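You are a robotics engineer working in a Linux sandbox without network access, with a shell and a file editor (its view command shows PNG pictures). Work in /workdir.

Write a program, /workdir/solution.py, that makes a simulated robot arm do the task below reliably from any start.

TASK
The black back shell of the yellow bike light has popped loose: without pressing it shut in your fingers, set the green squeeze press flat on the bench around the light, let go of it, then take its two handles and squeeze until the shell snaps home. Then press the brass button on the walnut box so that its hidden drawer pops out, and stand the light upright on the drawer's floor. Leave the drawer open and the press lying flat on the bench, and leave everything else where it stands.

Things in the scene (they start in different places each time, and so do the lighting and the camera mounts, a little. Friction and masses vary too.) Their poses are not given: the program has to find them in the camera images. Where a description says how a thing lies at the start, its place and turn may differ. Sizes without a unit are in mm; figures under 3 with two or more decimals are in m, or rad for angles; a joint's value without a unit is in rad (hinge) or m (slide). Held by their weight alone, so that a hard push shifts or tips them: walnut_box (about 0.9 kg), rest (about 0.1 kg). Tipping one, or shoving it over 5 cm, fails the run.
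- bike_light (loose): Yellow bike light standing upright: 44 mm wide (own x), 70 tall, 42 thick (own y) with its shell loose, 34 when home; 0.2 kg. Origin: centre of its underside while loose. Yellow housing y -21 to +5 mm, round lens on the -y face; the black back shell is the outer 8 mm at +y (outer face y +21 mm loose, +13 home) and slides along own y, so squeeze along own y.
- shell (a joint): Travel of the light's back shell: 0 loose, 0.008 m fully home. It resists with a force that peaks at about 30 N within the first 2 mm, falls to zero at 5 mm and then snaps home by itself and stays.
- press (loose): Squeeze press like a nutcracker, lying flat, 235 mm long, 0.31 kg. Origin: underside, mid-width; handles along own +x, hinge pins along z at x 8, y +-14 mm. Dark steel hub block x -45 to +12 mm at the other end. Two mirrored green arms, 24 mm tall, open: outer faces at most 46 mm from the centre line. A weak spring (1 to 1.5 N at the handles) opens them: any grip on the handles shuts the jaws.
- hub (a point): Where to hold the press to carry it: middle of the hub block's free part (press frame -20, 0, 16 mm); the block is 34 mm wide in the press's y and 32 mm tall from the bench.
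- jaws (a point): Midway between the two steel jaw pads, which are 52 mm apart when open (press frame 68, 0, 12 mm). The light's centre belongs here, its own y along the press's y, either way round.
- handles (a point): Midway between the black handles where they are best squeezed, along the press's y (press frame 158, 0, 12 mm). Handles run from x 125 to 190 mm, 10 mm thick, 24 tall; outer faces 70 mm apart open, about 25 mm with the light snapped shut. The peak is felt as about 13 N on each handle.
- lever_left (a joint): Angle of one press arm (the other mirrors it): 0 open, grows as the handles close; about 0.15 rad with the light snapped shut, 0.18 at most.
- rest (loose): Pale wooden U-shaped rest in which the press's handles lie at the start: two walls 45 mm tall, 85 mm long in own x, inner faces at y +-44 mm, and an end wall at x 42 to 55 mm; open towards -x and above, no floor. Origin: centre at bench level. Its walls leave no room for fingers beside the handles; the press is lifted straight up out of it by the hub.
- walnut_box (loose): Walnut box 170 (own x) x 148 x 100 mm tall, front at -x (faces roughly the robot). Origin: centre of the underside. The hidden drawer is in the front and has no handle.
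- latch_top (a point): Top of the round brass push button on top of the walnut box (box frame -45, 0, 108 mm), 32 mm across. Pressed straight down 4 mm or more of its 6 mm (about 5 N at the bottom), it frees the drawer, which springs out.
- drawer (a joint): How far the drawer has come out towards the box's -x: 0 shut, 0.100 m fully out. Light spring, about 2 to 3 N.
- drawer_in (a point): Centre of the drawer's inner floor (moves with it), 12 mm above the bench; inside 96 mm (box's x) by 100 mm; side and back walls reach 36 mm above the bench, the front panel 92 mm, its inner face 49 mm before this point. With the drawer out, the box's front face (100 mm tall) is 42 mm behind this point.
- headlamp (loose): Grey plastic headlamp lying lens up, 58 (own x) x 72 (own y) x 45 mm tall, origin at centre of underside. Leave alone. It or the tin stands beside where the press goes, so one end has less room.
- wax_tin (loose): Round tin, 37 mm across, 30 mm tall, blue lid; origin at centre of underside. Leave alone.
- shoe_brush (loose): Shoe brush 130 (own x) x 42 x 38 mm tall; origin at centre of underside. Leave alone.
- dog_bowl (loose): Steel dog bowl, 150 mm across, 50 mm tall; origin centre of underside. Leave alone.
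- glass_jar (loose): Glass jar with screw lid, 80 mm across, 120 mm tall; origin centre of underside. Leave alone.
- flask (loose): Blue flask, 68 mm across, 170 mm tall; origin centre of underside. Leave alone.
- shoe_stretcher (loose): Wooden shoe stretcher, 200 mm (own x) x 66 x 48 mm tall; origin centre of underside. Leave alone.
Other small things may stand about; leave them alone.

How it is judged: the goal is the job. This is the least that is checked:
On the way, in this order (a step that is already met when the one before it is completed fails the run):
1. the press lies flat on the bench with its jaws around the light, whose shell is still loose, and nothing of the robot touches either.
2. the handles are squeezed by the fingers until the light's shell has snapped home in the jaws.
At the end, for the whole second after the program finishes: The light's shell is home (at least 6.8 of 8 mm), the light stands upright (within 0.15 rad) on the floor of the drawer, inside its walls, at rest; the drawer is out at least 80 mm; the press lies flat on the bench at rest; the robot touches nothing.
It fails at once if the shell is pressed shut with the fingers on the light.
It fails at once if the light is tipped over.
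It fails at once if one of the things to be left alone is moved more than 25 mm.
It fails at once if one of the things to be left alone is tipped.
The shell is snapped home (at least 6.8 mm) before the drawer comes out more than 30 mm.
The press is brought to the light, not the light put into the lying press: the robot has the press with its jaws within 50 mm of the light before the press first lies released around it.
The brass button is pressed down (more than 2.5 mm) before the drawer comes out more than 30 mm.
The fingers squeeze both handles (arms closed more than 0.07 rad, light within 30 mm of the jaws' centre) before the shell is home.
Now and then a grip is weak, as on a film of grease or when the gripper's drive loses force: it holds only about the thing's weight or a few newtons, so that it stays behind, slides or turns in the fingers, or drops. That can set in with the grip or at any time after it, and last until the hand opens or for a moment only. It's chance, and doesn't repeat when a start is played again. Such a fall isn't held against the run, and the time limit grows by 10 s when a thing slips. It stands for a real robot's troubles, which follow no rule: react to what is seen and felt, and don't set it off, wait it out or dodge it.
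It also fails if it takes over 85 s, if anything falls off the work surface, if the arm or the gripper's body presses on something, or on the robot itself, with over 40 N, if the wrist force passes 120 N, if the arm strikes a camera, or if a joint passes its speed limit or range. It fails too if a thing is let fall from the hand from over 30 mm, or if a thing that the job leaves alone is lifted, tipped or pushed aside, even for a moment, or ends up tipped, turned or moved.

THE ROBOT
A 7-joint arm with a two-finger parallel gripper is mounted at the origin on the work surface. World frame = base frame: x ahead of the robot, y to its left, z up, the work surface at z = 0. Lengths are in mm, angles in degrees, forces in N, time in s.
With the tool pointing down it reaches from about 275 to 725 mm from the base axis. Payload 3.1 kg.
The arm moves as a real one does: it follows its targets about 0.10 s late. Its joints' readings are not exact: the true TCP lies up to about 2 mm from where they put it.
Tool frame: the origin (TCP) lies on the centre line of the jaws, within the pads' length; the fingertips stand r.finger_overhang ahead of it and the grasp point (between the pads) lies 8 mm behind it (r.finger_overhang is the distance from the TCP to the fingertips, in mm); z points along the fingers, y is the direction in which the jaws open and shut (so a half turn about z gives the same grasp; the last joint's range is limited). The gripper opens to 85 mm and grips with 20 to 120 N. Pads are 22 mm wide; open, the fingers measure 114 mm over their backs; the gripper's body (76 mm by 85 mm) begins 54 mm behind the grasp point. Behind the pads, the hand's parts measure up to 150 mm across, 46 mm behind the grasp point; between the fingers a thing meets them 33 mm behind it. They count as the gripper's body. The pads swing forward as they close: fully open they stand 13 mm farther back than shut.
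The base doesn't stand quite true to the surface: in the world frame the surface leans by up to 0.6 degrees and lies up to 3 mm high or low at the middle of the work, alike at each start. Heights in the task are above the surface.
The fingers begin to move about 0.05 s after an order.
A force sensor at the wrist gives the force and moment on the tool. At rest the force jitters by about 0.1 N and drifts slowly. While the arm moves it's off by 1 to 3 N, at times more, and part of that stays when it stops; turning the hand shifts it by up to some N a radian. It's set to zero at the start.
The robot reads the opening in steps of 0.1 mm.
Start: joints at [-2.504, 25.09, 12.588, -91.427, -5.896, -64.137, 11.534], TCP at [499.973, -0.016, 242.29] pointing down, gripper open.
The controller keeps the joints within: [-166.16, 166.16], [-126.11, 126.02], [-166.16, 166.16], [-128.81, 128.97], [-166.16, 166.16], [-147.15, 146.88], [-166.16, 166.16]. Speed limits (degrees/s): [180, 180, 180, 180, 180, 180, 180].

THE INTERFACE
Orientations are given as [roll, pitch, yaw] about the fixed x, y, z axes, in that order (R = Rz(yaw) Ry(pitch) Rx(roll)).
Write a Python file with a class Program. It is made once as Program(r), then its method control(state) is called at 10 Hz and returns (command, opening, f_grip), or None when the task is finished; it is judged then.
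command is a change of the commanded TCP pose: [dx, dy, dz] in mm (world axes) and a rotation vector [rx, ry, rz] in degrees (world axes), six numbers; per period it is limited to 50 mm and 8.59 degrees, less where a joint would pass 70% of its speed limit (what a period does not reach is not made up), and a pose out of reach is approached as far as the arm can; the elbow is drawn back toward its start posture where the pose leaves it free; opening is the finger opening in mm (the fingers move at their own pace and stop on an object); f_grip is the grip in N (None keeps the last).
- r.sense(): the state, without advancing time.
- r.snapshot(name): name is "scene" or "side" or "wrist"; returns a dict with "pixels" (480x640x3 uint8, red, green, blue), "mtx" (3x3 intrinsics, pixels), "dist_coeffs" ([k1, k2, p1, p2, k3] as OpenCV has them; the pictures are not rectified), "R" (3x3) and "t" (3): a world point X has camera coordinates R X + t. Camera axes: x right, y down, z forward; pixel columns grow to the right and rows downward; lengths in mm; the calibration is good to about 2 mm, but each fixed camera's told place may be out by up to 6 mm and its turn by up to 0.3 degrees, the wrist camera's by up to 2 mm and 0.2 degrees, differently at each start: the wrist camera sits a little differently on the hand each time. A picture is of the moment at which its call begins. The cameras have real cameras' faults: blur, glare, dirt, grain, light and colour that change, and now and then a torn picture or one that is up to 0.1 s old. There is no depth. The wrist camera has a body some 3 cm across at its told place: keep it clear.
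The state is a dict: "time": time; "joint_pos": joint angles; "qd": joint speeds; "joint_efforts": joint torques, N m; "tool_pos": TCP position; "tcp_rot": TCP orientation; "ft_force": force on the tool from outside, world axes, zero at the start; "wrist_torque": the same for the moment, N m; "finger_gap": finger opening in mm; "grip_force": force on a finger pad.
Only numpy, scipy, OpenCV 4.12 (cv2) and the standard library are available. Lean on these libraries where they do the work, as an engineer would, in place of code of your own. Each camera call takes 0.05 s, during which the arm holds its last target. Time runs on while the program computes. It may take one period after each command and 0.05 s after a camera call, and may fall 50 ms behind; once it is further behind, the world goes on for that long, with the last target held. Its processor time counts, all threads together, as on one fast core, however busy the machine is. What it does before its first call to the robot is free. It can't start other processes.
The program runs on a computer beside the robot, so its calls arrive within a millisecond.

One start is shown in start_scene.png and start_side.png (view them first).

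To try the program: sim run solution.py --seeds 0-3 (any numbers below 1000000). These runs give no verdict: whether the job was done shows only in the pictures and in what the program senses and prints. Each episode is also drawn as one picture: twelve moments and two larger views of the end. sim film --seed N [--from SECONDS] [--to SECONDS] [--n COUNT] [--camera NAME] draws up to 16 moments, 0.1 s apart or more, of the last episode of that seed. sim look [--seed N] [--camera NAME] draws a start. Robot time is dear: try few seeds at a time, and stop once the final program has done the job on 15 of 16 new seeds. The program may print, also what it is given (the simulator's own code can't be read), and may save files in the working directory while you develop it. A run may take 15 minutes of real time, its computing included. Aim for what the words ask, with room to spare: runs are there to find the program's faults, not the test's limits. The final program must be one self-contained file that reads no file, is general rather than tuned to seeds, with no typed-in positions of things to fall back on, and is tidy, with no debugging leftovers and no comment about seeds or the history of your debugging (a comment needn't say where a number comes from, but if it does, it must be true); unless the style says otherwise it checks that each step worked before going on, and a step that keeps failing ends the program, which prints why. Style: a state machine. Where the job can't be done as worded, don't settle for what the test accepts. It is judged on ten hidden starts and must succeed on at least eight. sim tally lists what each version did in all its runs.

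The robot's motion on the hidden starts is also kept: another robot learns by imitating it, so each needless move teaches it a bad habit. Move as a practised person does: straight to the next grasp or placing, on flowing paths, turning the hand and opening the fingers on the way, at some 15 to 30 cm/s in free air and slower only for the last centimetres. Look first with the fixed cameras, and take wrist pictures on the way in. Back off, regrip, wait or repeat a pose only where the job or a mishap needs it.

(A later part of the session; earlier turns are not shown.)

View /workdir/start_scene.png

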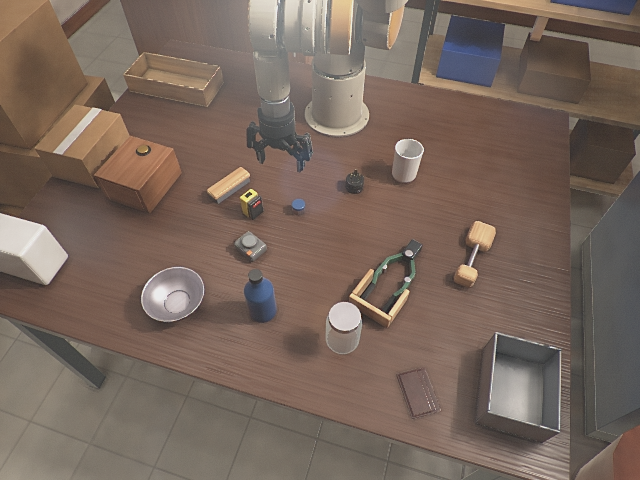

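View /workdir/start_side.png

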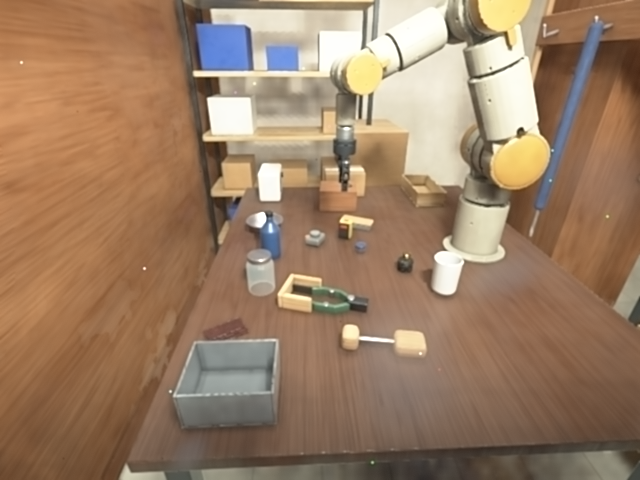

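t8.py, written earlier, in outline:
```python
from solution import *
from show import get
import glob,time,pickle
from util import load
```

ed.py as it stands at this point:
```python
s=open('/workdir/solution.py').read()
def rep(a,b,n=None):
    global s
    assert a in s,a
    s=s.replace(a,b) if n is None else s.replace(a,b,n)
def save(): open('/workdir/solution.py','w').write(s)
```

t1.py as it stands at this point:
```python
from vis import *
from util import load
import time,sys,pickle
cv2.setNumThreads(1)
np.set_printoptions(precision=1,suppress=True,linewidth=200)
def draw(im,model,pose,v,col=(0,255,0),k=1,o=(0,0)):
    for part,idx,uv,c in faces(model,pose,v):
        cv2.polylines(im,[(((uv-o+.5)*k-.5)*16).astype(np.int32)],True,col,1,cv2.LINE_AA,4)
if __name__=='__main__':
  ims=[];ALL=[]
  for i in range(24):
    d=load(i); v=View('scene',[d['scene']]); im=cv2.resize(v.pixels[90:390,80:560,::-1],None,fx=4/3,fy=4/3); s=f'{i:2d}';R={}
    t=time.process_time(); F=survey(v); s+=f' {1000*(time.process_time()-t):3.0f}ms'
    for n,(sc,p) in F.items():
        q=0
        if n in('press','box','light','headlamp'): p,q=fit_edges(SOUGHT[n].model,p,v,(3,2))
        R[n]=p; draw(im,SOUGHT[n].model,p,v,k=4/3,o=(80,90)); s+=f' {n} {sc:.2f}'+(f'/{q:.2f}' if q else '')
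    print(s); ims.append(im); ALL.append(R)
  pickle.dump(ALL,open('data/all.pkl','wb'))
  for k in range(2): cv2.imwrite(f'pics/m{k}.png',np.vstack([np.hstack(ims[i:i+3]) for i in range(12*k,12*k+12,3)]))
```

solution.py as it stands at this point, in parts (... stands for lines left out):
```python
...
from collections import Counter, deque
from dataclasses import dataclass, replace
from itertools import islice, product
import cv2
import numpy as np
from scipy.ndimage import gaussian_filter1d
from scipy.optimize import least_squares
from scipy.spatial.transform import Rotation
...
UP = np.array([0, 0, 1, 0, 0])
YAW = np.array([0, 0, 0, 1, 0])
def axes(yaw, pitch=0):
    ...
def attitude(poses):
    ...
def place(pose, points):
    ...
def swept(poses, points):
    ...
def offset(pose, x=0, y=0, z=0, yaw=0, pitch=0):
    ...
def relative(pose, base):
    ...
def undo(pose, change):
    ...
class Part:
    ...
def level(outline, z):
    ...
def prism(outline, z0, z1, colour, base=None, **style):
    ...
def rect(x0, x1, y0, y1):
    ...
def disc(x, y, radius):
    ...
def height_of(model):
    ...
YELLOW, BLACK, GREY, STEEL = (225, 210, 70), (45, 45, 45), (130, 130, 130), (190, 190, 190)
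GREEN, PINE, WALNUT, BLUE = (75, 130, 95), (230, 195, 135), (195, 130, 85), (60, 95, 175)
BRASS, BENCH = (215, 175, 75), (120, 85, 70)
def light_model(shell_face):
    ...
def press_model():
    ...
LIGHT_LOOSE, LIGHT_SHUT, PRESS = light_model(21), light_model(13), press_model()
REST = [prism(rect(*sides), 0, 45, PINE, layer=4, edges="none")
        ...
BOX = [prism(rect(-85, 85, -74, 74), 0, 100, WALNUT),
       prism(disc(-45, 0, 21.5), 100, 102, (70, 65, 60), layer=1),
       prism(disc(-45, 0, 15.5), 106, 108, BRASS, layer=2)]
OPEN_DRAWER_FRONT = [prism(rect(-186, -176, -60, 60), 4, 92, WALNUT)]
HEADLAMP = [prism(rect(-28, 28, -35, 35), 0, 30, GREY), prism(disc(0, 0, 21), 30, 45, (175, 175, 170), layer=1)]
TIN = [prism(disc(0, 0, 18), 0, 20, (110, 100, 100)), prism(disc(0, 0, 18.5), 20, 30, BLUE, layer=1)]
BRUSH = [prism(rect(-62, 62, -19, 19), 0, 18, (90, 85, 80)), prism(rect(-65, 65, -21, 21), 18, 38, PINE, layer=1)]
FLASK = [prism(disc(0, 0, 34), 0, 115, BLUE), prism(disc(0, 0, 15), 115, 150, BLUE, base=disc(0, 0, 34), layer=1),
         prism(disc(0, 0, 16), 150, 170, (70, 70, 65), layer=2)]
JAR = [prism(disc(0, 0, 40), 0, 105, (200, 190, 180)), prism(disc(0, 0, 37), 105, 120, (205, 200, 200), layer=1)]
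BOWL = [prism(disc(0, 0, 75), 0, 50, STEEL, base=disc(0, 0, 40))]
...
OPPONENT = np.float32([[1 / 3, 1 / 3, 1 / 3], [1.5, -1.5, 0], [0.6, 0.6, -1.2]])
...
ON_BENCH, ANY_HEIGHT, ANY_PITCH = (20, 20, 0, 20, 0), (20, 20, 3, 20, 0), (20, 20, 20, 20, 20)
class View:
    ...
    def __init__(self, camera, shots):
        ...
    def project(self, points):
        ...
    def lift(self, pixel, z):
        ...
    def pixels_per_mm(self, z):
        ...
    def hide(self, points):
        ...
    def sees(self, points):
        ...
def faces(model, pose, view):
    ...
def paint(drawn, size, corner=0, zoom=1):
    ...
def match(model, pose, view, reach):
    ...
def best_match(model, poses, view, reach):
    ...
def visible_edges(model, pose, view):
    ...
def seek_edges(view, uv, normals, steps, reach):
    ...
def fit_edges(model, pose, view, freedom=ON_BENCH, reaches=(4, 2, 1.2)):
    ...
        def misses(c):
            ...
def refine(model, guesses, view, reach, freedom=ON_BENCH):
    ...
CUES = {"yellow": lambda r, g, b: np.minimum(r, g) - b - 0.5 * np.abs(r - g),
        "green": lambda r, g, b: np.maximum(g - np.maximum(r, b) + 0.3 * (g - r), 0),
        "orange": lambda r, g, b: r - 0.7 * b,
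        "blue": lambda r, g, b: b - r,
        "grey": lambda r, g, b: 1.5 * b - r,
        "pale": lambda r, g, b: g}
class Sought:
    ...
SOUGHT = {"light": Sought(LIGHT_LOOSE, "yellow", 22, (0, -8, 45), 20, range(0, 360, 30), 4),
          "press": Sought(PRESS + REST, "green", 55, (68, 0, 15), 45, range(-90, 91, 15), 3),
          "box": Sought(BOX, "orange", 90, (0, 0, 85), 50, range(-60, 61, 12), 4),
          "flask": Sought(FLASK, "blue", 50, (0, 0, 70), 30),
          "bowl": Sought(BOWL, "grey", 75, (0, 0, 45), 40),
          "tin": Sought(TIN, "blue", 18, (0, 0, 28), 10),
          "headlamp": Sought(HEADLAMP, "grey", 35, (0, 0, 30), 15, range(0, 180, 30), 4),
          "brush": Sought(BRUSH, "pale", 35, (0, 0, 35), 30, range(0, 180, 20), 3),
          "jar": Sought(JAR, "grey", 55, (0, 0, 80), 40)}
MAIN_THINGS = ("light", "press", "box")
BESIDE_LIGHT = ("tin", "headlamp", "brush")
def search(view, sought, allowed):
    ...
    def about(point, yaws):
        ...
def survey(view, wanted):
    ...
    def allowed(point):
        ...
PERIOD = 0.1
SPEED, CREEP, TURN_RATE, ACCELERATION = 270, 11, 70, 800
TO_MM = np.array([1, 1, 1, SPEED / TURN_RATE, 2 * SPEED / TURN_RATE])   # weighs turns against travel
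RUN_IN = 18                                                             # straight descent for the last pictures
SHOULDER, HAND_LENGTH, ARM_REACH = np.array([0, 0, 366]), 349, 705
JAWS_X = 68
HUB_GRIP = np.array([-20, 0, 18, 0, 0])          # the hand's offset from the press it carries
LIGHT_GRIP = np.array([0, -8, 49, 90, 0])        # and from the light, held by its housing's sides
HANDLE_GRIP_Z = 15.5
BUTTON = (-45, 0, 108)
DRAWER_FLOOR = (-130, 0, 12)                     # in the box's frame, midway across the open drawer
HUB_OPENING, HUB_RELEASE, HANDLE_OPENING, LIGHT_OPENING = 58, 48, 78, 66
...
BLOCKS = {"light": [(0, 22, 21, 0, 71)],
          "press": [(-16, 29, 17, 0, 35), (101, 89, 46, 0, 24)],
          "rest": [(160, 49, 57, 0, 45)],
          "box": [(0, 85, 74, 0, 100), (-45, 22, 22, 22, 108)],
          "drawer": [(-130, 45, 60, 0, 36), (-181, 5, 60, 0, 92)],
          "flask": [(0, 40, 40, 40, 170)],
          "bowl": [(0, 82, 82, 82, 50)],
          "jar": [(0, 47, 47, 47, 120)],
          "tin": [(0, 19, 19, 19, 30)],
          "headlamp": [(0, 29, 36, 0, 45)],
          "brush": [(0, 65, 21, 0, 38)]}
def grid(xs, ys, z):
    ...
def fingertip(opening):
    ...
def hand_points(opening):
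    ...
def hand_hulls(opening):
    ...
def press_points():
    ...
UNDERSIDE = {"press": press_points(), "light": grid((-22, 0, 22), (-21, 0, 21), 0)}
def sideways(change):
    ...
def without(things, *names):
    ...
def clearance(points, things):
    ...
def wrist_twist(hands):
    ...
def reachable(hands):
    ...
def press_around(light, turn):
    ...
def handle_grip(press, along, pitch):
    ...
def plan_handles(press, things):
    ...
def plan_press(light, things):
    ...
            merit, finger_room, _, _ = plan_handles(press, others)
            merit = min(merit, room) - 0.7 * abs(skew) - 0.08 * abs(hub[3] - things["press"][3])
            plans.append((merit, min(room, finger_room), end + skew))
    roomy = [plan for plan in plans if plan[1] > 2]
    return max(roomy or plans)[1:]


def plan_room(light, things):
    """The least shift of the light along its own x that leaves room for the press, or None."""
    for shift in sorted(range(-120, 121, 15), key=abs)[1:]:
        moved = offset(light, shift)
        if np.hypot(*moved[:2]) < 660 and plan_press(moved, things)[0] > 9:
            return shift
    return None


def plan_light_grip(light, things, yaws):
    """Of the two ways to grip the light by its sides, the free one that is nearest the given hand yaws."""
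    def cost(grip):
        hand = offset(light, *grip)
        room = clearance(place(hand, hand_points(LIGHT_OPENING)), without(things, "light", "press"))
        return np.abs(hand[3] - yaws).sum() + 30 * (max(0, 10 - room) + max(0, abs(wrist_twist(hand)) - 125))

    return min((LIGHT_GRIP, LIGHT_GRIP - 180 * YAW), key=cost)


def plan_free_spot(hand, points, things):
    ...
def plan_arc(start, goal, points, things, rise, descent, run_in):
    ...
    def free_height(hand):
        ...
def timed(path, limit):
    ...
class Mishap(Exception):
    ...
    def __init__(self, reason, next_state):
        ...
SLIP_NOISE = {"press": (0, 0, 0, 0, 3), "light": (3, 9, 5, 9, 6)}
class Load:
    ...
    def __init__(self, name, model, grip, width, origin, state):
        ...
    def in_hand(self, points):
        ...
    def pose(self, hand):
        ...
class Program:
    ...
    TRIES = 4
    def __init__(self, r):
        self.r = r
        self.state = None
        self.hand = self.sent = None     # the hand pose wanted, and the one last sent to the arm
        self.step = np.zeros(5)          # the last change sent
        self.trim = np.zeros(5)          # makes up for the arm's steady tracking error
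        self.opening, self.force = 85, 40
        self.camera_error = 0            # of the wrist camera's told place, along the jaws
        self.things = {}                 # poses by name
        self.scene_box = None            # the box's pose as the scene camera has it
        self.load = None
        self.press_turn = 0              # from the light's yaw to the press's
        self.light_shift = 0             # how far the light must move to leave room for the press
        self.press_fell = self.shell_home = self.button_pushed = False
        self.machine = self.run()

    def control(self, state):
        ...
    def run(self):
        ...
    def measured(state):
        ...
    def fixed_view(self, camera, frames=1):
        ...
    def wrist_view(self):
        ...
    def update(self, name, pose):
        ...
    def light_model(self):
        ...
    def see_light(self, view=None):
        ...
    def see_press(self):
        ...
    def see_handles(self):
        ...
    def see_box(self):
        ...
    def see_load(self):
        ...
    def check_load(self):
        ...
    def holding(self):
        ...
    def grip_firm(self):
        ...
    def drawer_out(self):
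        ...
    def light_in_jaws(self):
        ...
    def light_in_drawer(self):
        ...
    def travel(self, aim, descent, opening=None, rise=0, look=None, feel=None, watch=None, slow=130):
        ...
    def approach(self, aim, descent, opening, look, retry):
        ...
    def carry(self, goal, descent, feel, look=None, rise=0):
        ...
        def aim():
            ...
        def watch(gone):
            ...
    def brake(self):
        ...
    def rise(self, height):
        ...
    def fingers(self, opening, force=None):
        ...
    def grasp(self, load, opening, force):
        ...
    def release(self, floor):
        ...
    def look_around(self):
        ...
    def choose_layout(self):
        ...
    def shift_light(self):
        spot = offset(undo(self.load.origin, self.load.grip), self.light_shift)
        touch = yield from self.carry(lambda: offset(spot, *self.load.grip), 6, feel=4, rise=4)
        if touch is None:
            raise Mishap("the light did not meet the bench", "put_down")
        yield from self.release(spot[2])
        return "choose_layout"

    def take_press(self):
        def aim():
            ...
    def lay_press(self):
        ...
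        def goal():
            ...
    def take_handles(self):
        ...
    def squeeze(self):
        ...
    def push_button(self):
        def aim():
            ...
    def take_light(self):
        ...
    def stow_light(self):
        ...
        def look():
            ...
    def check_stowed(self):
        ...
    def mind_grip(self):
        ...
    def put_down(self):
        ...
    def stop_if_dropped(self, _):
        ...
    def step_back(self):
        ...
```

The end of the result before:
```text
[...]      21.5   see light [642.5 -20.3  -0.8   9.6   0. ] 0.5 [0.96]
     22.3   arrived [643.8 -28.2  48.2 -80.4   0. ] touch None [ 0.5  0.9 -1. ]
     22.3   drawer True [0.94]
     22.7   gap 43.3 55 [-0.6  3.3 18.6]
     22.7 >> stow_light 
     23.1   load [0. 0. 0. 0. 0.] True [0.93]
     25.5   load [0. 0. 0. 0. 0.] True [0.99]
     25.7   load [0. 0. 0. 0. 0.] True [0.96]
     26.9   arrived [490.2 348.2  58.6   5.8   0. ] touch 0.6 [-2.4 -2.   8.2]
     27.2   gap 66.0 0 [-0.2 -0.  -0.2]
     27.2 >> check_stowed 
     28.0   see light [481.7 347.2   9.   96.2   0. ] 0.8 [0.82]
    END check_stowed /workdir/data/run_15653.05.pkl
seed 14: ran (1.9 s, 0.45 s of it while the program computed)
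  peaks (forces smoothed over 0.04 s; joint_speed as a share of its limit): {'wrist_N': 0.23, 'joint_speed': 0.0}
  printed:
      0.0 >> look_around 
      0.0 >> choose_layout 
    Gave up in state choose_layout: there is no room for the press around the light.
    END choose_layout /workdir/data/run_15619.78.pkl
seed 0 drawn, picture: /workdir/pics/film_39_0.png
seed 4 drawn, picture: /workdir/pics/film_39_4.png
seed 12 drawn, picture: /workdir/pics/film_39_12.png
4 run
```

```bash
cd /workdir; cat > t10.py <<'E'
from t8 import *
from t1 import draw
import solution as S
rows,pics,th=get(sys.argv[1]) if (sys:=__import__('sys')) else 0
for k,v in th.items(): print(k,v)
v=View('scene',pics[:3]); im=cv2.resize(v.pixels[:,:,::-1],None,fx=2,fy=2)
for n in SOUGHT:
    if n in th:
        for part,idx,uv,c in faces(SOUGHT[n].model,th[n],v): cv2.polylines(im,[((uv*2+.5)*16).astype(np.int32)],True,(0,255,0),1,16,4)
cv2.imwrite('pics/a.png',im)
for sh in range(-120,121,15): print(sh,plan_press(offset(th['light'],sh),th))
E
python3 t10.py 15619
```

View /workdir/pics/a.png

```text
light [ 660.6  -16.3    0.  -178.8    0. ]
press [ 383.8 -254.2   -0.     5.1    0. ]
box [663.7 282.5   0.    6.3   0. ]
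flask [ 748.3 -201.3   -0.     0.     0. ]
bowl [834.9 -22.2   0.    0.    0. ]
tin [ 740.4 -111.     0.     0.     0. ]
headlamp [ 566.7 -103.3    0.     0.     0. ]
brush [682.9  97.8   0.   -5.    0. ]
jar [840.1 181.    0.    0.    0. ]
rest [ 383.8 -254.2   -0.     5.1    0. ]
-120 (np.float64(-100.0), 180)
-105 (np.float64(-50.0), 180)
-90 (np.float64(-50.0), 180)
-75 (np.float64(-50.0), 180)
-60 (np.float64(-50.0), 180)
-45 (np.float64(-50.0), 180)
-30 (np.float64(-50.0), 180)
-15 (np.float64(-41.69839670691629), 183)
0 (np.float64(-28.98309030208015), 180)
15 (np.float64(-14.171941601896265), 180)
30 (np.float64(0.7073049868979524), 180)
45 (np.float64(6.383756702679719), 180)
60 (np.float64(5.630784966084633), 180)
75 (np.float64(4.877813229489554), 180)
90 (np.float64(4.124841492894475), 180)
105 (np.float64(3.82236675911912), 180)
120 (np.float64(3.519892025343765), 180)
```

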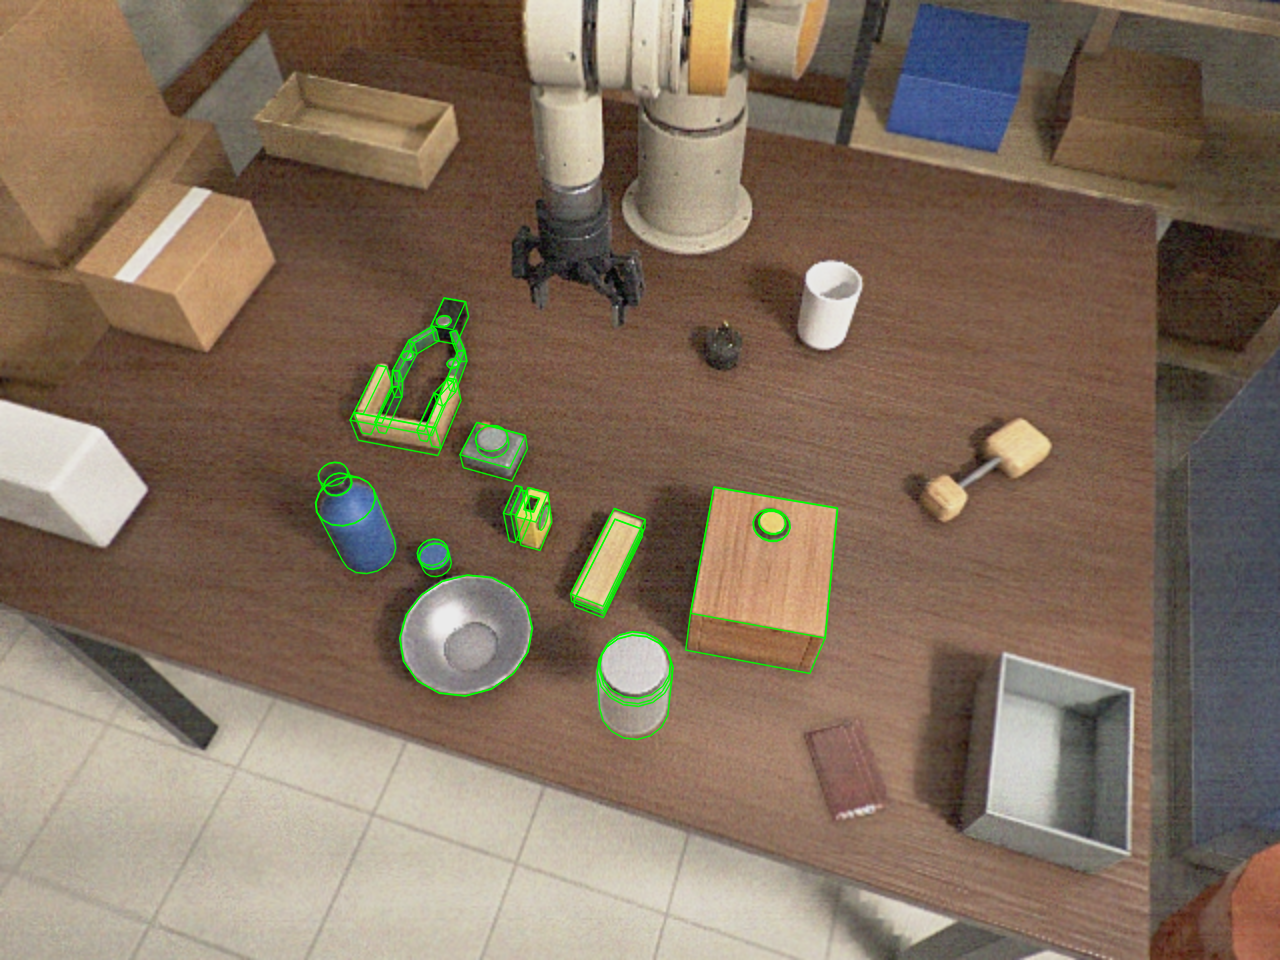

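```bash
cd /workdir; python3 - <<'E'
from ed import *
import ed
s=ed.s
a=s.index('def plan_room');b=s.index('def plan_light_grip')
ed.s=s[:a]+'''def plan_room(light, things):
    """A short shift of the light, in its own x and y, that leaves room for the press, or None."""
    best_room, best_shift = 5, None
    for shift in sorted(product(range(-120, 121, 15), (0, -12, 12, -24, 24)), key=lambda shift: np.hypot(*shift))[1:]:
        moved = offset(light, *shift)
        if np.hypot(*moved[:2]) < 660 and clearance(place(moved, UNDERSIDE["light"]), without(things, "light")) > 15:
            room = plan_press(moved, things)[0]
            if room > best_room:
                best_room, best_shift = room, shift
            if room > 10:
                break
    return best_shift


'''+s[b:]
rep('self.load.grip), self.light_shift)','self.load.grip), *self.light_shift)')
rep('self.light_shift = 0    ','self.light_shift = None ')
save()
E
mkdir -p looks; for s in $(seq 100 179); do f=$(sim look --seed $s | awk '{print $2}'); mv $f looks/$s.png; done
cat > t11.py <<'E'
from t8 import *
import sys
base=load(0)['scene']; ims=[]
def draw(im,model,pose,v,k,o):
    for part,idx,uv,c in faces(model,pose,v): cv2.polylines(im,[(((uv-o+.5)*k-.5)*16).astype(np.int32)],True,(0,255,0),1,16,4)
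items=[(i,load(i)['scene']) for i in range(24)]+[(s,dict(base,pixels=cv2.imread(f'looks/{s}.png')[:,:,::-1].copy())) for s in range(100,180)]
for i,shot in items:
    v=View('scene',[shot]); F=survey(v,SOUGHT); s=f'{i} '
    if len(F)<9: s+='MISSING '+str(SOUGHT.keys()-F.keys())
    if all(n in F for n in MAIN_THINGS):
        F['rest']=F['press']; room,turn=plan_press(F['light'],F); L=F['light']
        s+=f" r{np.hypot(*L[:2]):.0f} room {room:.0f} yaw {press_around(L,turn)[3]:.0f} pressyaw {F['press'][3]:.0f} boxyaw {F['box'][3]:.0f}"
        s+=' '+' '.join(f"{n[:4]}{relative(F[n],L)[:2].round().astype(int)}" for n in BESIDE_LIGHT if n in F)
        if room<=2: t=time.process_time(); s+=f' SHIFT {plan_room(L,F)} {time.process_time()-t:.2f}s'
    if i>=100 or 'SHIFT' in s or 'MISS' in s: print(s)
    if i>=100:
        im=v.pixels[90:390,80:560,::-1].copy()
        for n in SOUGHT:
            if n in F: draw(im,SOUGHT[n].model,F[n],v,1,(80,90))
        cv2.putText(im,str(i),(5,20),0,.7,(0,0,255),2); ims.append(im)
for k in range(4): cv2.imwrite(f'pics/m{k}.png',np.vstack([np.hstack(ims[i:i+4]) for i in range(20*k,20*k+20,4)]))
E
OMP_NUM_THREADS=1 python3 t11.py
```

```text
12  r688 room -25 yaw 10 pressyaw -2 boxyaw 5 tin[93 84] head[-84  94] brus[  17 -111] SHIFT (-45, 0) 0.02s
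14  r661 room -29 yaw 1 pressyaw 5 boxyaw 6 tin[-79  96] head[95 86] brus[ -24 -114] SHIFT (45, -12) 0.07s
17  r474 room 2 yaw 3 pressyaw 3 boxyaw -2 tin[-85  93] head[96 83] brus[   4 -110] SHIFT (-15, -12) 0.03s
100  r652 room -3 yaw 29 pressyaw 20 boxyaw -7 tin[-78  87] head[87 84] brus[  14 -107] SHIFT (30, -12) 0.07s
101  r586 room 18 yaw 7 pressyaw 10 boxyaw -4 tin[95 76] head[-202  -26] brus[   8 -107]
102  r627 room 11 yaw 95 pressyaw 29 boxyaw -3 tin[89 82] head[-192 -134] brus[  -2 -107]
103  r656 room 5 yaw -15 pressyaw -9 boxyaw 4 tin[-89  90] head[86 86] brus[  -1 -108]
104  r482 room 13 yaw -40 pressyaw -27 boxyaw -9 tin[-91  84] head[83 88] brus[   8 -115]
105  r519 room 5 yaw 7 pressyaw 10 boxyaw -3 tin[93 84] head[-81  86] brus[  -8 -105]
106  r424 room 10 yaw -0 pressyaw -22 boxyaw -4 tin[102  81] head[-83  94] brus[ -33 -108]
107  r641 room -28 yaw -110 pressyaw -2 boxyaw -4 tin[-100   75] head[ 70 101] brus[  -2 -108] SHIFT None 0.45s
108  r466 room 10 yaw 7 pressyaw 22 boxyaw -8 tin[-80  89] head[86 80] brus[   2 -108]
109  r533 room 14 yaw 55 pressyaw -8 boxyaw 0 tin[-100   72] head[ 201 -144] brus[  27 -102]
110  r596 room 6 yaw -11 pressyaw 5 boxyaw -1 tin[-82  89] head[94 86] brus[  -4 -108]
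111  r601 room 12 yaw 19 pressyaw 11 boxyaw -2 tin[84 85] head[-86  87] brus[   9 -109]
112  r551 room 13 yaw -16 pressyaw -13 boxyaw -13 tin[-78  94] head[100  79] brus[ -21 -107]
113 MISSING {'press'}
114  r523 room 6 yaw 13 pressyaw -14 boxyaw 1 tin[90 83] head[-81  87] brus[ -17 -108]
115  r514 room 6 yaw -12 pressyaw -19 boxyaw 6 tin[99 74] head[-77  91] brus[ -27 -110]
116  r563 room 13 yaw 111 pressyaw -10 boxyaw 5 tin[100  72] head[-74  91] brus[ -28 -106]
117  r672 room 1 yaw -17 pressyaw 5 boxyaw -6 tin[-92  86] head[85 86] brus[  -3 -113] SHIFT (-15, -12) 0.01s
118 MISSING {'box'}
119  r568 room 10 yaw 16 pressyaw 5 boxyaw -10 tin[86 88] head[-89  91] brus[ -20 -110]
120  r697 room -25 yaw -15 pressyaw 3 boxyaw -2 tin[92 86] head[-85  91] brus[  -3 -112] SHIFT None 0.25s
121  r473 room 12 yaw -10 pressyaw -17 boxyaw -4 tin[88 81] head[-83  89] brus[   0 -109]
122  r540 room 7 yaw 16 pressyaw -2 boxyaw -9 tin[94 84] head[-83  88] brus[   8 -110]
123  r661 room -50 yaw 17 pressyaw -5 boxyaw -4 tin[88 82] head[-83  93] brus[ -18 -105] SHIFT (-75, -12) 0.14s
124  r557 room 12 yaw -1 pressyaw -14 boxyaw 3 tin[94 78] head[-81  93] brus[ -13 -108]
125  r686 room -0 yaw 19 pressyaw 8 boxyaw -8 tin[83 83] head[-89  84] brus[ -21 -105] SHIFT (30, -12) 0.01s
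126  r564 room 13 yaw 39 pressyaw 10 boxyaw 4 tin[-88  86] head[87 91] brus[   9 -113]
127  r628 room -3 yaw -66 pressyaw -26 boxyaw 1 tin[-80  85] head[83 80] brus[   7 -113] SHIFT (-15, -12) 0.06s
128  r456 room 4 yaw 20 pressyaw 3 boxyaw -4 tin[89 85] head[-83  86] brus[ -12 -110]
129  r598 room -1 yaw -14 pressyaw -12 boxyaw -6 tin[-62 103] head[107  63] brus[ -12 -108] SHIFT (60, -24) 0.24s
130  r564 room 12 yaw 2 pressyaw -8 boxyaw -5 tin[85 84] head[-81  89] brus[ -17 -111]
131  r546 room 9 yaw 62 pressyaw 9 boxyaw -3 tin[68 94] head[-95  74] brus[   9 -102]
132  r550 room 11 yaw 12 pressyaw 3 boxyaw 4 tin[87 84] head[147 -68] brus[  -7 -107]
133  r478 room 10 yaw 0 pressyaw 6 boxyaw -1 tin[86 76] head[-78  89] brus[   1 -109]
134  r605 room 9 yaw 13 pressyaw 25 boxyaw 4 tin[-81  93] head[87 77] brus[  -8 -104]
135  r693 room -50 yaw 42 pressyaw -29 boxyaw 11 tin[85 88] head[-87  85] brus[  12 -103] SHIFT None 0.11s
136  r643 room 4 yaw -44 pressyaw -28 boxyaw -4 tin[-87  80] head[81 87] brus[  -9 -106]
137  r455 room 12 yaw 24 pressyaw 17 boxyaw 1 tin[-87  83] head[78 87] brus[  12 -113]
138  r547 room 11 yaw -6 pressyaw -9 boxyaw 7 tin[93 77] head[-77  89] brus[   7 -107]
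139  r655 room 11 yaw 12 pressyaw 14 boxyaw -5 tin[82 83] head[-88  88] brus[   9 -105]
140  r611 room 7 yaw -6 pressyaw 21 boxyaw 31 tin[100  77] head[-83  97] brus[   2 -112]
141  r517 room 12 yaw 2 pressyaw 2 boxyaw -9 tin[89 83] head[-80  89] brus[   0 -112]
142  r474 room 6 yaw -10 pressyaw 4 boxyaw 8 tin[103  64] head[-65  95] brus[  -5 -110]
143  r653 room 12 yaw -9 pressyaw -3 boxyaw 0 tin[-89  89] head[131 -93] brus[  -6 -104]
144  r630 room 10 yaw -9 pressyaw -13 boxyaw -7 tin[-76  94] head[93 75] brus[  -5 -111]
145  r544 room 1 yaw 1 pressyaw 8 boxyaw -10 tin[97 77] head[-74  92] brus[   5 -110] SHIFT (15, -12) 0.05s
146 MISSING {'brush', 'box'}
147  r529 room 23 yaw -78 pressyaw 11 boxyaw -1 tin[-79  95] head[ 140 -213] brus[ -10 -113]
148  r600 room 13 yaw -104 pressyaw -11 boxyaw 0 tin[88 84] head[-92  90] brus[ -12 -106]
149  r569 room 4 yaw 2 pressyaw 9 boxyaw -5 tin[-79  86] head[91 85] brus[ -10 -107]
150  r605 room 13 yaw -30 pressyaw -23 boxyaw -7 tin[87 89] head[-89  87] brus[  15 -108]
151 MISSING {'press'}
152  r500 room 7 yaw 14 pressyaw 11 boxyaw 0 tin[92 84] head[-86  88] brus[  22 -106]
153  r495 room 12 yaw 0 pressyaw 6 boxyaw 4 tin[88 81] head[-79  92] brus[  -9 -106]
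154  r621 room 4 yaw 42 pressyaw 28 boxyaw -5 tin[86 86] head[-87  85] brus[   8 -110]
155  r648 room 9 yaw 7 pressyaw 12 boxyaw 2 tin[-78  91] head[91 79] brus[  -2 -111]
156  r582 room 12 yaw 10 pressyaw 13 boxyaw -13 tin[96 83] head[-159 -153] brus[   8 -109]
157  r451 room 12 yaw -16 pressyaw -0 boxyaw -8 tin[-82  91] head[95 80] brus[  -4 -109]
158  r460 room 11 yaw -71 pressyaw -31 boxyaw -1 tin[-93  86] head[89 83] brus[ -11 -111]
159 MISSING {'press'}
160  r593 room 10 yaw 63 pressyaw -9 boxyaw -0 tin[  86 -101] head[ -84 -105] brus[14 94]
161  r580 room 6 yaw -10 pressyaw -19 boxyaw -11 tin[99 79] head[-73  98] brus[   3 -108]
162  r539 room 13 yaw -4 pressyaw -15 boxyaw 5 tin[93 81] head[-86  95] brus[ -19 -108]
163  r535 room 13 yaw -14 pressyaw -11 boxyaw 3 tin[96 82] head[-79  96] brus[  12 -105]
164  r502 room 10 yaw 1 pressyaw -17 boxyaw -3 tin[92 81] head[-84  91] brus[  -1 -110]
165  r606 room 12 yaw -8 pressyaw 2 boxyaw 7 tin[95 75] head[-100 -105] brus[ -12 -111]
166  r582 room 7 yaw -4 pressyaw 1 boxyaw -7 tin[-79  91] head[91 80] brus[  -2 -108]
167  r661 room 12 yaw 20 pressyaw 29 boxyaw -10 tin[-86  85] head[82 86] brus[ -11 -106]
168  r478 room 13 yaw 99 pressyaw -17 boxyaw 2 tin[-76  93] head[96 79] brus[   1 -113]
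169  r465 room 2 yaw -16 pressyaw -15 boxyaw 27 tin[-75  98] head[103  66] brus[ -11 -109] SHIFT (0, -12) 0.01s
170 MISSING {'box'}
171  r625 room -0 yaw -18 pressyaw -11 boxyaw -6 tin[94 85] head[-152  -19] brus[ -10 -114] SHIFT (15, -12) 0.05s
172  r581 room 3 yaw 23 pressyaw 25 boxyaw -6 tin[90 87] head[-91  84] brus[  18 -109]
173 MISSING {'press'}
174  r636 room -14 yaw 15 pressyaw -1 boxyaw 8 tin[89 82] head[-84  91] brus[ -13 -104] SHIFT (-30, 0) 0.09s
175  r548 room 8 yaw 21 pressyaw -2 boxyaw -14 tin[99 85] head[-89  89] brus[ -26 -111]
176  r476 room 8 yaw -39 pressyaw -22 boxyaw 5 tin[77 89] head[-95  78] brus[ 21 -98]
177  r574 room -26 yaw -10 pressyaw -1 boxyaw -12 tin[-88  91] head[94 85] brus[   8 -107] SHIFT (-45, 12) 0.18s
178  r642 room -21 yaw 15 pressyaw 20 boxyaw 5 tin[-83  92] head[83 83] brus[ -21 -109] SHIFT (45, -12) 0.11s
179  r536 room 10 yaw 77 pressyaw 8 boxyaw -11 tin[79 98] head[-99  76] brus[  14 -102]
```

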